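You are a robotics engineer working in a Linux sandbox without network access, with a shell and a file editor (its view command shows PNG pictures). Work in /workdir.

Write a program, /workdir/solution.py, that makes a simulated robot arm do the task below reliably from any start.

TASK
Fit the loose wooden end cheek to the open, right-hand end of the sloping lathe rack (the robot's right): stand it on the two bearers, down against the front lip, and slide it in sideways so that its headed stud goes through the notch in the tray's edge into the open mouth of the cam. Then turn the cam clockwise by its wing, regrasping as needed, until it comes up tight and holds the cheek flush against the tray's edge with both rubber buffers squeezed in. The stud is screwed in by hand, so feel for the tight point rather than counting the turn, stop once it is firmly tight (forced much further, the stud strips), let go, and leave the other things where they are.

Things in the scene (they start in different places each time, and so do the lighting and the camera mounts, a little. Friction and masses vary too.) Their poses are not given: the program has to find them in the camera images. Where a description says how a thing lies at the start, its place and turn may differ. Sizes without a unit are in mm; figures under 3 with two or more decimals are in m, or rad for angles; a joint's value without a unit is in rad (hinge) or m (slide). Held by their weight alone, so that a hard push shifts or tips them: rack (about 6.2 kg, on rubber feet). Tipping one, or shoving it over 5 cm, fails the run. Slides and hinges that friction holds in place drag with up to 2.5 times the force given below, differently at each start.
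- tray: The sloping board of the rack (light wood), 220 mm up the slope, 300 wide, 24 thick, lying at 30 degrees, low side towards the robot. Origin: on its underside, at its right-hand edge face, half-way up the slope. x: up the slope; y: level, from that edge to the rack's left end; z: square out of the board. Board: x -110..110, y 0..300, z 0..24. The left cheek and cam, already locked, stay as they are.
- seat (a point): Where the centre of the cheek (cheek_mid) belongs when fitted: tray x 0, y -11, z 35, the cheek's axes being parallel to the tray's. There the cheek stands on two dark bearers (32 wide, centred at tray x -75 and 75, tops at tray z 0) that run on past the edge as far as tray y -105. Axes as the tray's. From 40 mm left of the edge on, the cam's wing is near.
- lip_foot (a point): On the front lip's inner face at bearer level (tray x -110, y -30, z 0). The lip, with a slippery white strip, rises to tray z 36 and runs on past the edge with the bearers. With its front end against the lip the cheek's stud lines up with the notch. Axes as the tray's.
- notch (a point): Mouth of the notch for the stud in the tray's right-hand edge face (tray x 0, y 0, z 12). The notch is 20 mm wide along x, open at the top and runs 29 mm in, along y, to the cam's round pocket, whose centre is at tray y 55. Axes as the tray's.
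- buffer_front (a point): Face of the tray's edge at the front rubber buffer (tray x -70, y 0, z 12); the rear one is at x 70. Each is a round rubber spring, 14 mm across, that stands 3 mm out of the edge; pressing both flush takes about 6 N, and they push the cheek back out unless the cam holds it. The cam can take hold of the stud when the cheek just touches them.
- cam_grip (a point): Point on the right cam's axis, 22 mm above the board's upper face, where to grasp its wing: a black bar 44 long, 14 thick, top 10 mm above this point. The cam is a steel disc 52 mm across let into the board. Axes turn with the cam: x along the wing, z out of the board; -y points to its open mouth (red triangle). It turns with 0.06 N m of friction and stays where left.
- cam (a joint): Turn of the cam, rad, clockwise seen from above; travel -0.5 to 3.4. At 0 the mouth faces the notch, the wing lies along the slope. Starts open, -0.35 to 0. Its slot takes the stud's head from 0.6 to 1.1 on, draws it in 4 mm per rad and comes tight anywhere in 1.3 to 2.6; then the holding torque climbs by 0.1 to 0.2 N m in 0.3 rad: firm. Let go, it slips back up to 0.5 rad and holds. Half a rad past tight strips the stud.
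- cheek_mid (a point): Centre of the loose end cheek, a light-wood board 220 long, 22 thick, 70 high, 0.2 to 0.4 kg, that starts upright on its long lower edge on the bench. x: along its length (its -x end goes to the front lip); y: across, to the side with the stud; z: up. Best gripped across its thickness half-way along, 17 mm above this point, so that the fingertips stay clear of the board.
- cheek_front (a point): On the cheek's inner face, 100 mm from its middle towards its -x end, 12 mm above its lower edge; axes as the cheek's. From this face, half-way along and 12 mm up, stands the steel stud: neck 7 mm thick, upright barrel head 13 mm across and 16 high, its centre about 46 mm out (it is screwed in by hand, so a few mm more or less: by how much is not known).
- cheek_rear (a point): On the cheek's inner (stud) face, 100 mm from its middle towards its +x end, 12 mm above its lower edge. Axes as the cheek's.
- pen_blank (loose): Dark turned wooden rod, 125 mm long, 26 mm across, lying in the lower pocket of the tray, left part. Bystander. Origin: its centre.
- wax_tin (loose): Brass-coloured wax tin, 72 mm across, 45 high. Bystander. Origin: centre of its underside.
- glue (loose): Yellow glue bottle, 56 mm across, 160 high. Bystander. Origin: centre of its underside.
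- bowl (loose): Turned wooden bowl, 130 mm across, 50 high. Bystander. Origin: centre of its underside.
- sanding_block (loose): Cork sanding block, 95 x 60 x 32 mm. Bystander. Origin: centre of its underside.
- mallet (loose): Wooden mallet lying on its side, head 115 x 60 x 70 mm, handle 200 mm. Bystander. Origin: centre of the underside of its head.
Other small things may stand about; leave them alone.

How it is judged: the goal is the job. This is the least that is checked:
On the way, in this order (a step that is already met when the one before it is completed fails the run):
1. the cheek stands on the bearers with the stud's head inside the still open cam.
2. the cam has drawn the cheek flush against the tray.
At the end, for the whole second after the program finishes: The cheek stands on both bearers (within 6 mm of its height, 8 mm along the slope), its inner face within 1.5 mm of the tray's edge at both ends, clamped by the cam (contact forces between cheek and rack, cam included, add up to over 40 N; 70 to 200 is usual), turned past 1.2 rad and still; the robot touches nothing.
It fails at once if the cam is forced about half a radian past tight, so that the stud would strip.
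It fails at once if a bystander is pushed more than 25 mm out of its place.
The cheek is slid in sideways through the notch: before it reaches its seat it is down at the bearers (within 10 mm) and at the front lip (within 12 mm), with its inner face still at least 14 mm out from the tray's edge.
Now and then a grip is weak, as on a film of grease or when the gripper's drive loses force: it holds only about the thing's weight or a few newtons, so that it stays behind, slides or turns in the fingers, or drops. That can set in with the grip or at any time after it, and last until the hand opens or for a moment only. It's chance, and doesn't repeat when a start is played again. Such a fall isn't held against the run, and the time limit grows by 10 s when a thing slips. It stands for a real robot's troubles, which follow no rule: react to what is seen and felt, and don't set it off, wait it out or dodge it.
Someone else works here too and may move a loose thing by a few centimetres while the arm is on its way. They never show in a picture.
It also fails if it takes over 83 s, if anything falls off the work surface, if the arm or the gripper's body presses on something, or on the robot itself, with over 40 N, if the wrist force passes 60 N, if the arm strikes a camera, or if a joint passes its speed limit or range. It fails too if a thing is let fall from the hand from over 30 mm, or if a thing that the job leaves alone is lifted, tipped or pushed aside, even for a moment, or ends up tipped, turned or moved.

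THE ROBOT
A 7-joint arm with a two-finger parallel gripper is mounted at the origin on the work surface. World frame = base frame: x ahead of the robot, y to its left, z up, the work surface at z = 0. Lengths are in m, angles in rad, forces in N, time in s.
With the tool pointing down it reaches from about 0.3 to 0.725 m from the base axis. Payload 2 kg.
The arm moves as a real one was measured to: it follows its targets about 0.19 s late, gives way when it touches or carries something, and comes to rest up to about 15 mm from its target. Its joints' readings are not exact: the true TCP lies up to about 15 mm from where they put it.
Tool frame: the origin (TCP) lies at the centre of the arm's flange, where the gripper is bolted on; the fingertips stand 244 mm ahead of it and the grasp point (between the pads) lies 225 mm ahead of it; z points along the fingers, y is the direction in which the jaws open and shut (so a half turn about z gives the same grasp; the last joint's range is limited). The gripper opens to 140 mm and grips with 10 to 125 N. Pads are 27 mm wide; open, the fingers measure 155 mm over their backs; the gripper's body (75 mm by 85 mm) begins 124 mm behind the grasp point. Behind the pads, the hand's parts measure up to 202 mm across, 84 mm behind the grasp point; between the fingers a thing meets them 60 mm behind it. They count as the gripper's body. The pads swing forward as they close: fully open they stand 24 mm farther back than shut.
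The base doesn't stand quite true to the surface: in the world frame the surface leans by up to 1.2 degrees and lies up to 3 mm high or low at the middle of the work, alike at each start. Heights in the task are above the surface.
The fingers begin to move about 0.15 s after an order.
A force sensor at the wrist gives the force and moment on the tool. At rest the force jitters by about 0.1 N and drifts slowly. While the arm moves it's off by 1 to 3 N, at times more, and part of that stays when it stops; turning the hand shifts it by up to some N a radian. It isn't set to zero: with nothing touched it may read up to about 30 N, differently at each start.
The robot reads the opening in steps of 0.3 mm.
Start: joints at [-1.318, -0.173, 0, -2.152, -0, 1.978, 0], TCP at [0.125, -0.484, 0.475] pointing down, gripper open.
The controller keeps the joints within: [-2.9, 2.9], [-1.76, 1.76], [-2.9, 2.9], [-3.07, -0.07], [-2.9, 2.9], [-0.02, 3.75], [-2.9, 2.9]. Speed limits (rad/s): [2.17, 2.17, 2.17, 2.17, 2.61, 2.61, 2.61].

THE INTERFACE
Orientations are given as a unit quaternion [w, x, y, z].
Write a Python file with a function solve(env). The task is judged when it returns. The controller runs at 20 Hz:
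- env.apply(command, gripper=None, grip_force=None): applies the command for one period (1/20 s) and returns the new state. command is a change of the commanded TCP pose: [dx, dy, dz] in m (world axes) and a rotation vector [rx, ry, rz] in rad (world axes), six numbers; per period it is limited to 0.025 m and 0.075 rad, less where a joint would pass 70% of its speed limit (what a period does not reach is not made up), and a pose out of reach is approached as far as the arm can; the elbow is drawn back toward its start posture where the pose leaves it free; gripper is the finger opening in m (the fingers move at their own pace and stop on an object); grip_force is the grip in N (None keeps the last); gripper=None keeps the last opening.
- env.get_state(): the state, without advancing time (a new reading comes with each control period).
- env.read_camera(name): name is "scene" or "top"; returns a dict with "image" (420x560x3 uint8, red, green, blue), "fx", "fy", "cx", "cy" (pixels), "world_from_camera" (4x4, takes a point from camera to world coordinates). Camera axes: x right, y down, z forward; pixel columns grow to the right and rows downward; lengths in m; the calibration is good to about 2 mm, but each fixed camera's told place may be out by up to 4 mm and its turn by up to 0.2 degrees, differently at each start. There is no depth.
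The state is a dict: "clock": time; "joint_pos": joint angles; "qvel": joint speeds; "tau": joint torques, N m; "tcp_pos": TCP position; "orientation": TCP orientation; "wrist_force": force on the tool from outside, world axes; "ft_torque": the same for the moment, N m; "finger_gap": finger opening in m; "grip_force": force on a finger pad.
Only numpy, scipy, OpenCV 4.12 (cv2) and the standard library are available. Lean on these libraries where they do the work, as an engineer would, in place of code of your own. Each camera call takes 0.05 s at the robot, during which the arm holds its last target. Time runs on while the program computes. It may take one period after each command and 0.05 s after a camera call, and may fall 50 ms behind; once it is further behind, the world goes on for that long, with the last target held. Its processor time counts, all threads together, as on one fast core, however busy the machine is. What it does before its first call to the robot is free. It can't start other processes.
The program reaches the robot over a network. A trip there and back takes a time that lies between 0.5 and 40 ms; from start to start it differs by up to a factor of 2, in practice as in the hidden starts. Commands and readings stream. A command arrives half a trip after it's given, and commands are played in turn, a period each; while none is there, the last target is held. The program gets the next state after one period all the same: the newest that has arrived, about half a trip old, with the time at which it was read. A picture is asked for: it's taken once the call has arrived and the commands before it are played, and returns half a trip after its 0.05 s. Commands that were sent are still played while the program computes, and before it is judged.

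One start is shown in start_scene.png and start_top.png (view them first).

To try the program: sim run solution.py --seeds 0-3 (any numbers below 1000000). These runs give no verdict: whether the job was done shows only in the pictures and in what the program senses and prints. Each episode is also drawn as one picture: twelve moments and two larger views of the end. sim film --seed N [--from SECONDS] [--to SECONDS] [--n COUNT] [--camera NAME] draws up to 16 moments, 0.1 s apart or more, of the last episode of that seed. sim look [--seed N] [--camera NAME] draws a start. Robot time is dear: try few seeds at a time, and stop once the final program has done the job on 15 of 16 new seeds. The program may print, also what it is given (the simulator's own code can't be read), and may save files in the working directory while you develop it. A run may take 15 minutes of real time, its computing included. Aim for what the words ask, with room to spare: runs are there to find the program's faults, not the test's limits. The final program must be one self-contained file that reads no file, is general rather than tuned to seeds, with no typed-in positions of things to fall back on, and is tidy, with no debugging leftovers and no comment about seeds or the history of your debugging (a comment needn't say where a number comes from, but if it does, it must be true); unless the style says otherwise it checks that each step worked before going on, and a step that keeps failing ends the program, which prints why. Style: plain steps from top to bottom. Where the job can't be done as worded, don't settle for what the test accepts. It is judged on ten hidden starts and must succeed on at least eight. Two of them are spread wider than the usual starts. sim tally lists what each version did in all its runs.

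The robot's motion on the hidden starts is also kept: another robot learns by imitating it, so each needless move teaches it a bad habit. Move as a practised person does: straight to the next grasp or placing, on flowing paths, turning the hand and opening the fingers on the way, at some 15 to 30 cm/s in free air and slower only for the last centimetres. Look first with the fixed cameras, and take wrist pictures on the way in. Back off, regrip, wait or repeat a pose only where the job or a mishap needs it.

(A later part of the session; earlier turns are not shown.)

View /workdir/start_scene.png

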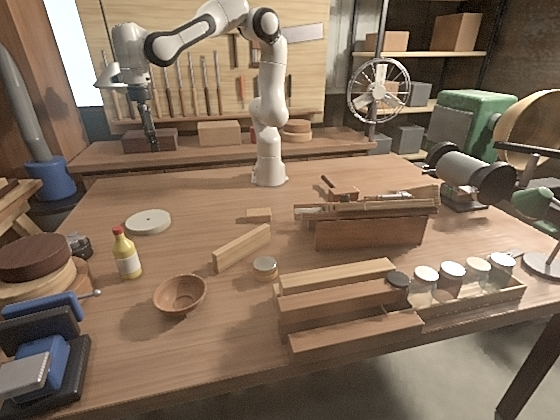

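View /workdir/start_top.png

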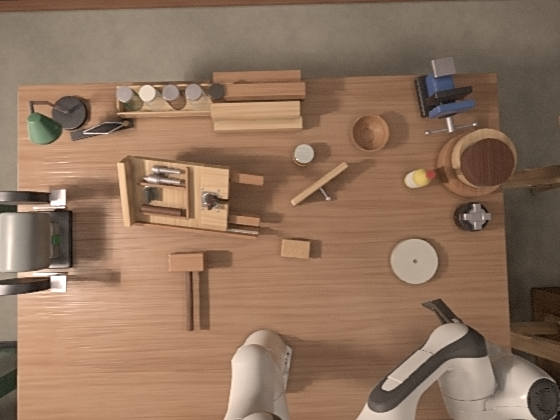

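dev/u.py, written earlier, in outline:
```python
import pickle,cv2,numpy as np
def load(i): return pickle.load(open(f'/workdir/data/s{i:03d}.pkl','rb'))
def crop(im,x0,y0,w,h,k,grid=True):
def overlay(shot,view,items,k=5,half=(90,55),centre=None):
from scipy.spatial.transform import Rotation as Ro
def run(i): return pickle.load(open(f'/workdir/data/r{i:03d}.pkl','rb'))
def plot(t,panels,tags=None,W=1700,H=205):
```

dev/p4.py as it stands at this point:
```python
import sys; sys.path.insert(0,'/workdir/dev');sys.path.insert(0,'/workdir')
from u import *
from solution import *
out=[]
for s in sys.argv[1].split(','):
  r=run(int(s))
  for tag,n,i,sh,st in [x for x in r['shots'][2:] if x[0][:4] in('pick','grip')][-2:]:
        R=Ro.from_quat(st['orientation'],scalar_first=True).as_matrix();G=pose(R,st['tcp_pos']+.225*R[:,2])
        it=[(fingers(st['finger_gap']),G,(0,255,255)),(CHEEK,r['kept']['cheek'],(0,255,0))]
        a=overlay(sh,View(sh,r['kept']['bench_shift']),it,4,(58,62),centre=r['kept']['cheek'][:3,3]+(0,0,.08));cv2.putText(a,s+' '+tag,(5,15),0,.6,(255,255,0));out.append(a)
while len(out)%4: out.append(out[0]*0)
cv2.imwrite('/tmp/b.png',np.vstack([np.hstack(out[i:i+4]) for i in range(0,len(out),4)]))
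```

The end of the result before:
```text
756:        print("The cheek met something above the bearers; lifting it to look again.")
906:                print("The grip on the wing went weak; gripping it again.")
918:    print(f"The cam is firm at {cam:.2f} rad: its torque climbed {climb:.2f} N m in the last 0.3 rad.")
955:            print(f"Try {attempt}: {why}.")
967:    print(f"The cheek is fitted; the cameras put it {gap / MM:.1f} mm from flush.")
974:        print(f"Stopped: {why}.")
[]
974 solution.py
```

```bash
cd /workdir && sim run solution.py --seeds 100-103
```

```text
seed 100: ran (24.7 s, 0.64 s of it while the program computed)
  peaks (forces smoothed over 0.04 s; joint_speed as a share of its limit): {'wrist_N': 11.68, 'joint_speed': 0.51}
  printed:
    The cam is firm at 1.67 rad: its torque climbed 0.15 N m in the last 0.3 rad.
    The cheek is fitted; the cameras put it -0.9 mm from flush.
seed 101: ran (29.35 s, 0.28 s of it while the program computed)
  peaks (forces smoothed over 0.04 s; joint_speed as a share of its limit): {'wrist_N': 12.13, 'joint_speed': 0.52}
  printed:
    Try 1: the grip went weak, so the cheek was set down again.
    The cam is firm at 2.50 rad: its torque climbed 0.12 N m in the last 0.3 rad.
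    The cheek is fitted; the cameras put it -0.8 mm from flush.
seed 102: ran (25.17 s, 0.23 s of it while the program computed)
  peaks (forces smoothed over 0.04 s; joint_speed as a share of its limit): {'wrist_N': 11.43, 'joint_speed': 0.49}; upsets: ['cheek was moved 26 mm at 1.7 s']
  printed:
    The cam is firm at 2.08 rad: its torque climbed 0.13 N m in the last 0.3 rad.
    The cheek is fitted; the cameras put it 0.2 mm from flush.
seed 103: ran (24.74 s, 0.41 s of it while the program computed)
  peaks (forces smoothed over 0.04 s; joint_speed as a share of its limit): {'wrist_N': 12.42, 'joint_speed': 0.41}; upsets: ['cheek was moved 18 mm at 1.7 s']
  printed:
    The cam is firm at 1.54 rad: its torque climbed 0.13 N m in the last 0.3 rad.
    The cheek is fitted; the cameras put it -0.6 mm from flush.
seed 100 drawn, picture: /workdir/pics/film_57_100.png
seed 101 drawn, picture: /workdir/pics/film_57_101.png
seed 102 drawn, picture: /workdir/pics/film_57_102.png
seed 103 drawn, picture: /workdir/pics/film_57_103.png
4 run
```

View /workdir/pics/film_57_101.png

```bash
cd /workdir && sim run solution.py --seeds 104-107
```

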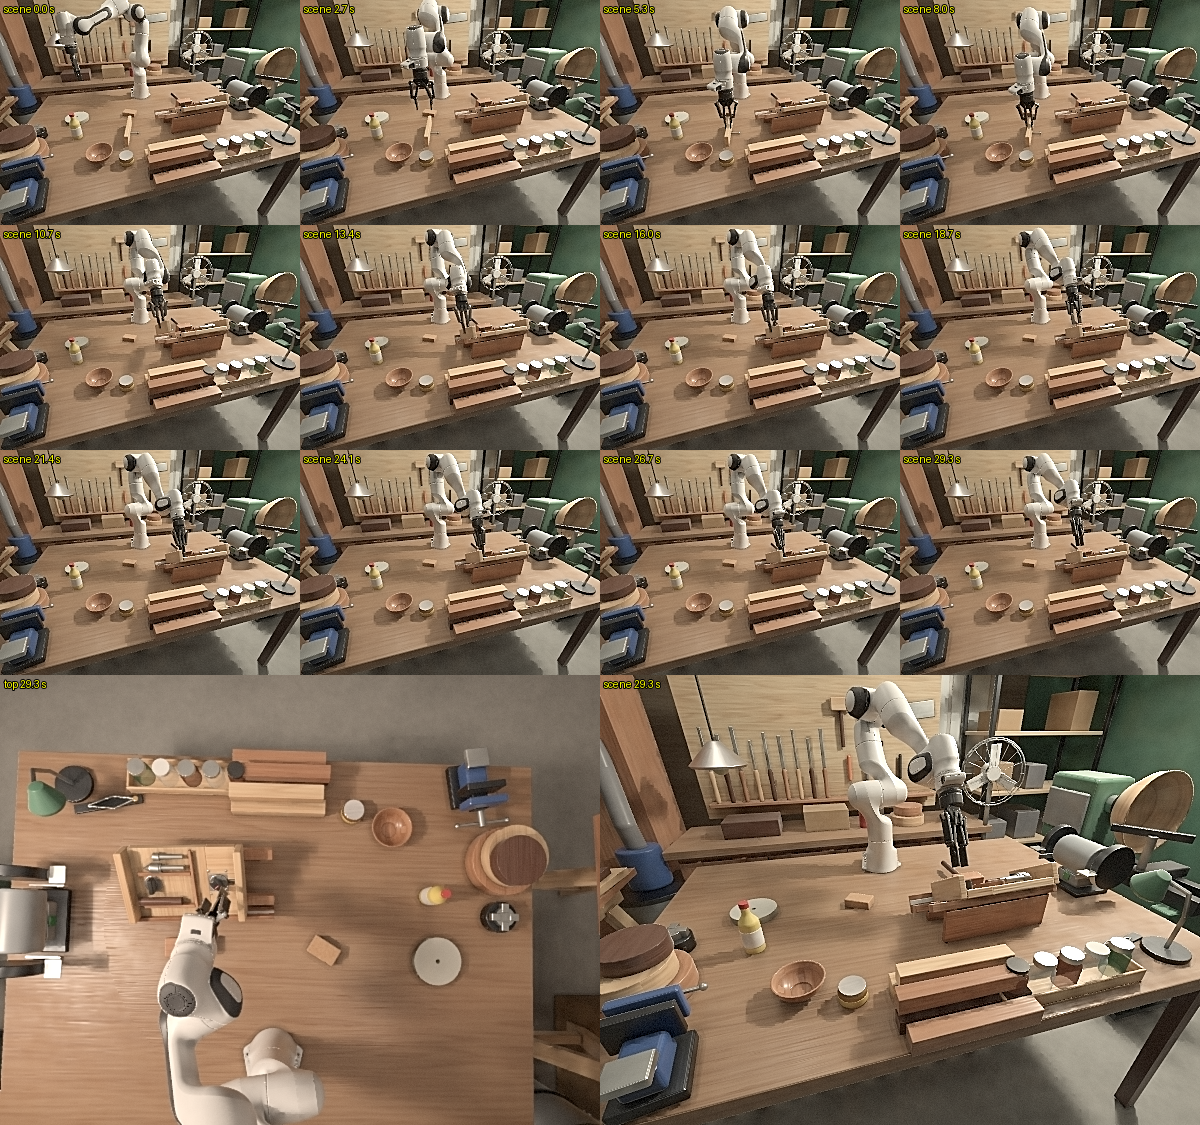

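```text
seed 104: ran (26.72 s, 0.32 s of it while the program computed)
  peaks (forces smoothed over 0.04 s; joint_speed as a share of its limit): {'wrist_N': 11.65, 'joint_speed': 0.52}
  printed:
    The cam is firm at 2.45 rad: its torque climbed 0.13 N m in the last 0.3 rad.
    The cheek is fitted; the cameras put it -1.6 mm from flush.
seed 105: ran (27.26 s, 0.31 s of it while the program computed)
  peaks (forces smoothed over 0.04 s; joint_speed as a share of its limit): {'wrist_N': 12.85, 'joint_speed': 0.44}; upsets: ['cheek was moved 29 mm at 2.4 s']
  printed:
    The cam is firm at 2.27 rad: its torque climbed 0.12 N m in the last 0.3 rad.
    The cheek is fitted; the cameras put it -0.5 mm from flush.
seed 106: ran (25.09 s, 0.23 s of it while the program computed)
  peaks (forces smoothed over 0.04 s; joint_speed as a share of its limit): {'wrist_N': 12.28, 'joint_speed': 0.41}
  printed:
    The cam is firm at 1.63 rad: its torque climbed 0.12 N m in the last 0.3 rad.
    The cheek is fitted; the cameras put it -1.2 mm from flush.
seed 107: ran (25.11 s, 0.29 s of it while the program computed)
  peaks (forces smoothed over 0.04 s; joint_speed as a share of its limit): {'wrist_N': 11.29, 'joint_speed': 0.44}
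  printed:
    The cam is firm at 2.22 rad: its torque climbed 0.13 N m in the last 0.3 rad.
    The cheek is fitted; the cameras put it -0.6 mm from flush.
seed 104 drawn, picture: /workdir/pics/film_61_104.png
seed 105 drawn, picture: /workdir/pics/film_61_105.png
seed 106 drawn, picture: /workdir/pics/film_61_106.png
seed 107 drawn, picture: /workdir/pics/film_61_107.png
4 run
```

```bash
cd /workdir && sim run solution.py --seeds 108-111
```

```text
seed 108: ran (27.33 s, 0.33 s of it while the program computed)
  peaks (forces smoothed over 0.04 s; joint_speed as a share of its limit): {'wrist_N': 12.01, 'joint_speed': 0.48}; upsets: ['cheek was moved 27 mm at 1.5 s']
  printed:
    Try 1: the cheek slid in the fingers on the bearers.
    The cam is firm at 1.85 rad: its torque climbed 0.12 N m in the last 0.3 rad.
    The cheek is fitted; the cameras put it -0.5 mm from flush.
seed 109: ran (26.14 s, 0.36 s of it while the program computed)
  peaks (forces smoothed over 0.04 s; joint_speed as a share of its limit): {'wrist_N': 12.09, 'joint_speed': 0.49}
  printed:
    The cam is firm at 2.45 rad: its torque climbed 0.12 N m in the last 0.3 rad.
    The cheek is fitted; the cameras put it -1.4 mm from flush.
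seed 110: ran (28.77 s, 0.37 s of it while the program computed)
  peaks (forces smoothed over 0.04 s; joint_speed as a share of its limit): {'wrist_N': 11.3, 'joint_speed': 0.48}
  printed:
    The cam is firm at 2.65 rad: its torque climbed 0.12 N m in the last 0.3 rad.
    The cheek is fitted; the cameras put it -1.2 mm from flush.
seed 111: ran (25.42 s, 0.42 s of it while the program computed)
  peaks (forces smoothed over 0.04 s; joint_speed as a share of its limit): {'wrist_N': 10.89, 'joint_speed': 0.46}
  printed:
    The cam is firm at 2.05 rad: its torque climbed 0.12 N m in the last 0.3 rad.
    The cheek is fitted; the cameras put it -0.3 mm from flush.
seed 108 drawn, picture: /workdir/pics/film_65_108.png
seed 109 drawn, picture: /workdir/pics/film_65_109.png
seed 110 drawn, picture: /workdir/pics/film_65_110.png
seed 111 drawn, picture: /workdir/pics/film_65_111.png
4 run
```

```bash
cd /workdir && sim run solution.py --seeds 112-115; sim tally
```

```text
seed 112: ran (25.37 s, 0.3 s of it while the program computed)
  peaks (forces smoothed over 0.04 s; joint_speed as a share of its limit): {'wrist_N': 10.85, 'joint_speed': 0.48}
  printed:
    The cam is firm at 2.17 rad: its torque climbed 0.12 N m in the last 0.3 rad.
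    The cheek is fitted; the cameras put it 1.3 mm from flush.
seed 113: ran (27.0 s, 0.43 s of it while the program computed)
  peaks (forces smoothed over 0.04 s; joint_speed as a share of its limit): {'wrist_N': 11.68, 'joint_speed': 0.5}
  printed:
    The cam is firm at 2.76 rad: its torque climbed 0.15 N m in the last 0.3 rad.
    The cheek is fitted; the cameras put it -0.3 mm from flush.
seed 114: ran (23.64 s, 0.29 s of it while the program computed)
  peaks (forces smoothed over 0.04 s; joint_speed as a share of its limit): {'wrist_N': 11.06, 'joint_speed': 0.52}
  printed:
    The cam is firm at 2.51 rad: its torque climbed 0.13 N m in the last 0.3 rad.
    The cheek is fitted; the cameras put it -0.3 mm from flush.
seed 115: ran (23.07 s, 0.28 s of it while the program computed)
  peaks (forces smoothed over 0.04 s; joint_speed as a share of its limit): {'wrist_N': 11.53, 'joint_speed': 0.3}
  printed:
    The cam is firm at 2.57 rad: its torque climbed 0.12 N m in the last 0.3 rad.
    The cheek is fitted; the cameras put it -1.3 mm from flush.
seed 112 drawn, picture: /workdir/pics/film_69_112.png
seed 113 drawn, picture: /workdir/pics/film_69_113.png
seed 114 drawn, picture: /workdir/pics/film_69_114.png
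seed 115 drawn, picture: /workdir/pics/film_69_115.png
4 run
versions 1-2: 22 runs
version 3, dev/exp.py: 1 runs, on seeds 3; peak wrist force 60 N, highest fall 0 mm, largest shift of a thing to be left alone 0 mm
version 4, dev/exp.py: 2 runs, on seeds 2-3; peak wrist force 39 N, highest fall 2 mm, largest shift of a thing to be left alone 70 mm
version 5, dev/exp.py: 3 runs, on seeds 2-4; peak wrist force 24 N, highest fall 0 mm, largest shift of a thing to be left alone 0 mm
version 6, dev/exp.py: 3 runs, on seeds 4-6; peak wrist force 20 N, highest fall 0 mm, largest shift of a thing to be left alone 0 mm
version 7, dev/exp.py: 4 runs, on seeds 7-10; peak wrist force 26 N, highest fall 0 mm, largest shift of a thing to be left alone 0 mm
version 8, dev/exp.py: 4 runs, on seeds 7-10; peak wrist force 14 N, highest fall 0 mm, largest shift of a thing to be left alone 0 mm
version 9, dev/exp.py: 8 runs, on seeds 11-18; peak wrist force 15 N, highest fall 0 mm, largest shift of a thing to be left alone 0 mm
version 10, dev/exp.py: 3 runs, on seeds 20-22; peak wrist force 12 N, highest fall 0 mm, largest shift of a thing to be left alone 0 mm
version 11, dev/exp_a.py: 1 runs, on seeds 21; peak wrist force 27 N, highest fall 0 mm, largest shift of a thing to be left alone 0 mm
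version 12, dev/exp_c.py: 1 runs, on seeds 20; peak wrist force 12 N, highest fall 0 mm, largest shift of a thing to be left alone 0 mm
version 13, dev/exp_c.py: 1 runs, on seeds 20; peak wrist force 12 N, highest fall 0 mm, largest shift of a thing to be left alone 0 mm
version 14, solution.py as it stands: 16 runs, on seeds 100-115; peak wrist force 13 N, highest fall 0 mm, largest shift of a thing to be left alone 2 mm
```

```bash
cd /workdir && sim tally --help; sim film --help; ls pics | tail -20; python3 - <<'E'
import cv2,glob,numpy as np
ims=[]
for s in range(100,116):
    f=glob.glob(f'/workdir/pics/film_*_{s}.png')[0]; im=cv2.imread(f)
    a=np.hstack([im[60:200,30:250],im[60:200,330:550]]); a=cv2.resize(a,None,fx=1.0,fy=1.0)
    cv2.putText(a,str(s),(2,14),0,0.5,(0,255,255),2); ims.append(a)
cv2.imwrite('/tmp/b.png',np.vstack([np.hstack(ims[i:i+4]) for i in range(0,16,4)]))
E
```

View /tmp/b.png

```text
usage: sim tally [-h] [program]

positional arguments:
  program

options:
  -h, --help  show this help message and exit
usage: sim film [-h] [--seed SEED] [--from START] [--to STOP] [--n N]
                [--camera CAMERA]

options:
  -h, --help       show this help message and exit
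  --seed SEED
  --from START
  --to STOP
  --n N
  --camera CAMERA
film_52_20.png
film_53_20.png
film_57_100.png
film_57_101.png
film_57_102.png
film_57_103.png
film_61_104.png
film_61_105.png
film_61_106.png
film_61_107.png
film_65_108.png
film_65_109.png
film_65_110.png
film_65_111.png
film_69_112.png
film_69_113.png
film_69_114.png
film_69_115.png
look_1.png
part_0_4.png
```

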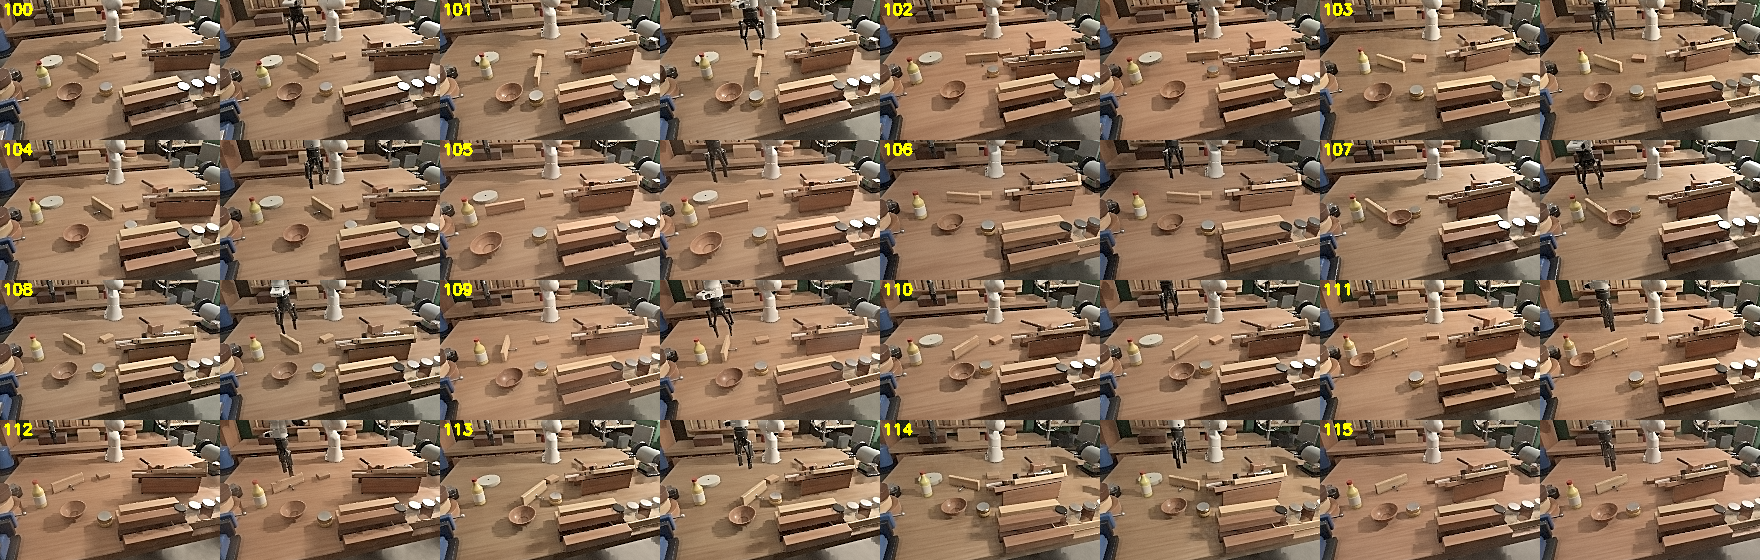

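```bash
cd /workdir && sim film --seed 102 --camera top --n 2; sim look --seed 102 --camera top; python3 -c "
import cv2,glob,os
for f in sorted(glob.glob('/workdir/pics/*'),key=os.path.getmtime)[-2:]: print(f,cv2.imread(f).shape)"
```

```text
picture: /workdir/pics/part_1_102.png
picture: /workdir/pics/look_2.png
/workdir/pics/part_1_102.png (450, 1200, 3)
/workdir/pics/look_2.png (420, 560, 3)
```

```bash
cd /workdir && for s in 100 101 103 104 105 106 107 108 109 110 111 112 113 114 115; do sim film --seed $s --camera top --n 2 >/dev/null; done; python3 - <<'E'
import cv2,glob,numpy as np
ims=[]
for s in range(100,116):
    im=cv2.imread(glob.glob(f'/workdir/pics/part_*_{s}.png')[0]).astype(np.float32)
    a,b=im[:,:600],im[:,600:]
    d=np.clip(128+3*(b-a),0,255)*0.75+a*0.25
    d=np.ascontiguousarray(d[90:340,70:500]).astype(np.uint8); cv2.putText(d,str(s),(2,14),0,0.5,(0,255,255),2); ims.append(d)
cv2.imwrite('/tmp/b.png',np.vstack([np.hstack(ims[i:i+4]) for i in range(0,16,4)]))
E
```

View /tmp/b.png

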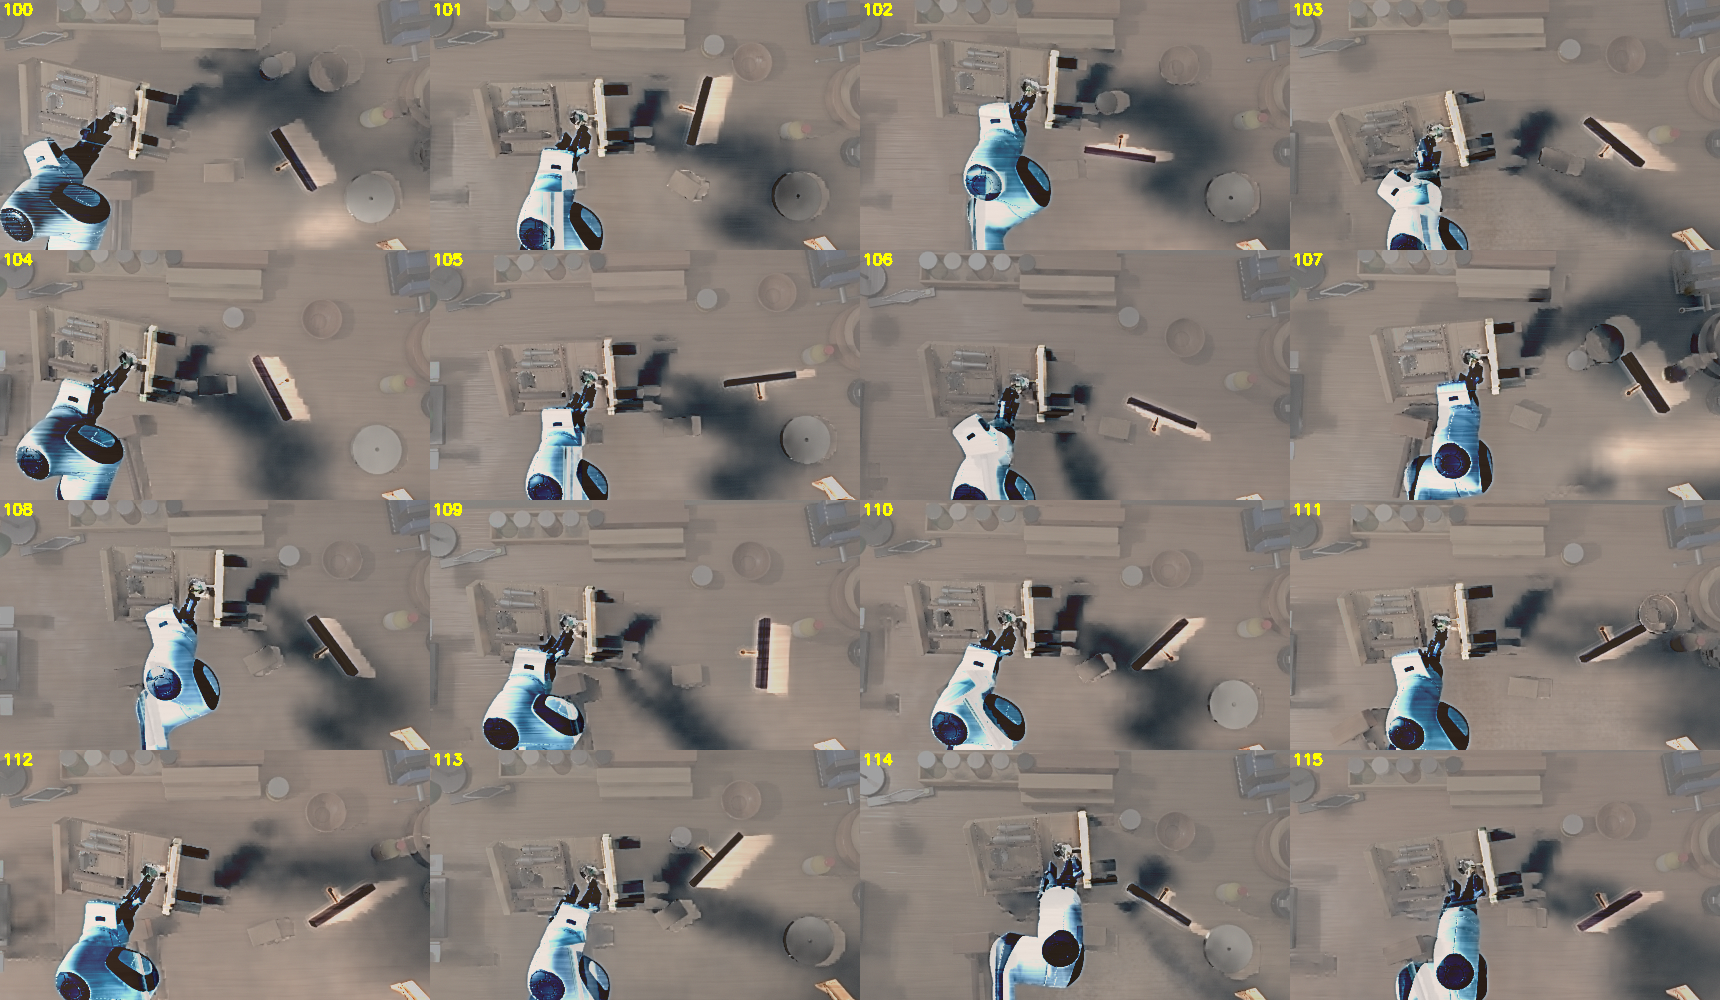

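```bash
cd /workdir && sim film --seed 111 --camera scene --from 2.6 --to 5.6 --n 12; sim look --seed 111 --camera top; python3 - <<'E'
import cv2,glob,os,numpy as np
fs=sorted(glob.glob('/workdir/pics/*'),key=os.path.getmtime)[-2:]
im=cv2.imread(fs[0]);print(im.shape)
top=cv2.imread(fs[1]); 
cv2.imwrite('/tmp/c.png',cv2.resize(top[140:260,320:480],None,fx=5,fy=5,interpolation=cv2.INTER_CUBIC))
print(fs)
E
```

View /tmp/c.png

```text
picture: /workdir/pics/part_17_111.png
picture: /workdir/pics/look_3.png
(675, 1200, 3)
['/workdir/pics/part_17_111.png', '/workdir/pics/look_3.png']
```

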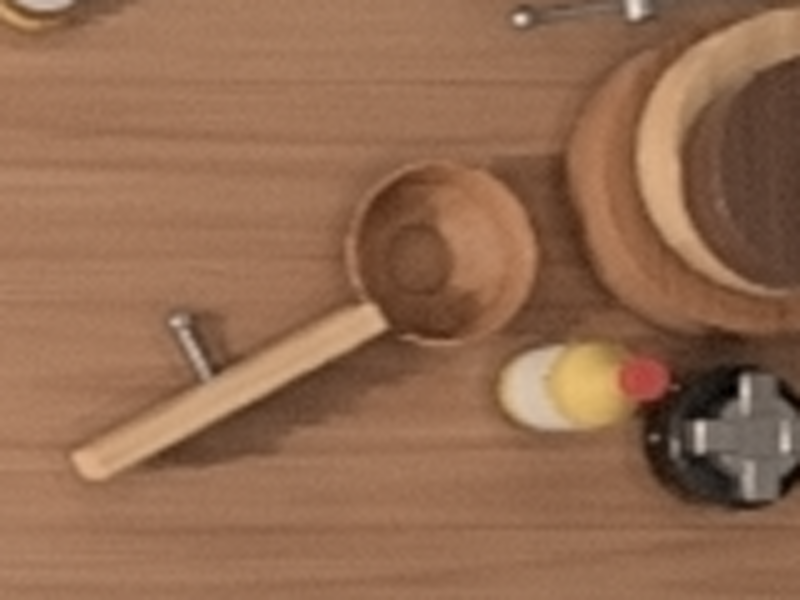

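```bash
cd /workdir && cat > /tmp/l.py <<'E'
import sys; sys.path.insert(0,'/workdir/dev')
from u import *
for s in map(int,sys.argv[1].split(',')):
    r=run(s);g,R,P=arrays(r);tag=g('tag')
    c=np.flatnonzero(tag=='carry_to_'); starts=c[np.r_[True,np.diff(c)>1]]; i=starts[-1]
    rad=P[i,:2]/np.linalg.norm(P[i,:2]); B=np.array([rad,[-rad[1],rad[0]]])
    d=P[i:i+22]-P[i]; pre=P[i]-P[i-16]
    out=[(B@np.array([np.interp(h,np.maximum.accumulate(d[:,2]),d[:,k]) for k in (0,1)])*1e3).round(1) for h in (0.01,0.025,0.05,0.08)]
    print(s,'close',(B@pre[:2]*1e3).round(1),'lift radial/tangential',*out, 'goal-at',(B@(g('goal')[i,:2,3]-P[i,:2])*1e3).round(1))
E
python3 /tmp/l.py 7,8,9,10,11,12,13,14,15,16,17,18,20,21,22
```

```text
7 close [ 2.8 -1.4] lift radial/tangential [ 2.1 -2.4] [ 0.9 -3.3] [-0.4 -3.8] [-0.7 -3.5] goal-at [-2.7  0.7]
8 close [ 2.5 -0.6] lift radial/tangential [ 2.5 -1.5] [ 3.1 -2.7] [ 4.1 -4.1] [ 5.  -5.2] goal-at [-0.8 -0.3]
9 close [ 2.6 -2.1] lift radial/tangential [ 2.6 -1.3] [ 2.4 -2.6] [ 2.1 -3.6] [ 2.3 -3.8] goal-at [-1.7  0.7]
10 close [ 2.6 -0.9] lift radial/tangential [ 2.8 -2.2] [ 2.3 -3.8] [ 1.6 -5.4] [ 1.6 -6.1] goal-at [-1.8 -0.3]
11 close [ 3.1 -3.1] lift radial/tangential [2.5 2.3] [2.  2.4] [0.6 1.6] [-0.1  0.9] goal-at [-2.4  2.4]
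12 close [ 2.5 -1.3] lift radial/tangential [ 2.7 -0.8] [ 3.1 -1.7] [ 3.8 -2.8] [ 4.6 -3.7] goal-at [-0.8 -0.1]
13 close [-2.5  0.6] lift radial/tangential [ 0.5 -0.2] [-0.7 -0.7] [-1.1 -1.3] [-0.6 -1.5] goal-at [-0.2  0.1]
14 close [ 3.5 -1. ] lift radial/tangential [ 1.3 -2.6] [ 0.8 -4.9] [ 1.5 -6.4] [ 2.8 -6.5] goal-at [-1.6 -0.4]
15 close [ 3.6 -2.5] lift radial/tangential [ 2.1 -1.4] [ 1.5 -2.8] [ 1.5 -3.7] [ 2.2 -3.8] goal-at [-1.8  0.7]
16 close [ 3.2 -1.3] lift radial/tangential [ 1.7 -0.8] [ 0.6 -2.1] [ 0.2 -3.7] [ 0.9 -5. ] goal-at [-2.2  0.2]
17 close [ 3.8 -3.2] lift radial/tangential [1.6 2. ] [0.4 1.8] [-0.6  0.9] [-0.4  0.2] goal-at [-2.8  2.3]
18 close [ 3.  -3.5] lift radial/tangential [1.7 1.7] [0.9 1.3] [-0.2  0.2] [-0.5 -0.6] goal-at [-2.5  1.9]
20 close [ 0.9 -0.3] lift radial/tangential [ 1.6 -0.7] [ 0.4 -1. ] [ 0.4 -1.3] [ 1.5 -1.5] goal-at [-0.8 -0.8]
21 close [0.4 1.4] lift radial/tangential [ 2.  -0.3] [ 1.3 -0.8] [ 1.3 -1.2] [ 2.1 -1.4] goal-at [-0.5  0. ]
22 close [-6.6  1.4] lift radial/tangential [-5.5 -1.1] [-6.4 -1.6] [-5.2 -1.7] [-3.8 -1.6] goal-at [-0.3 -0.2]
```

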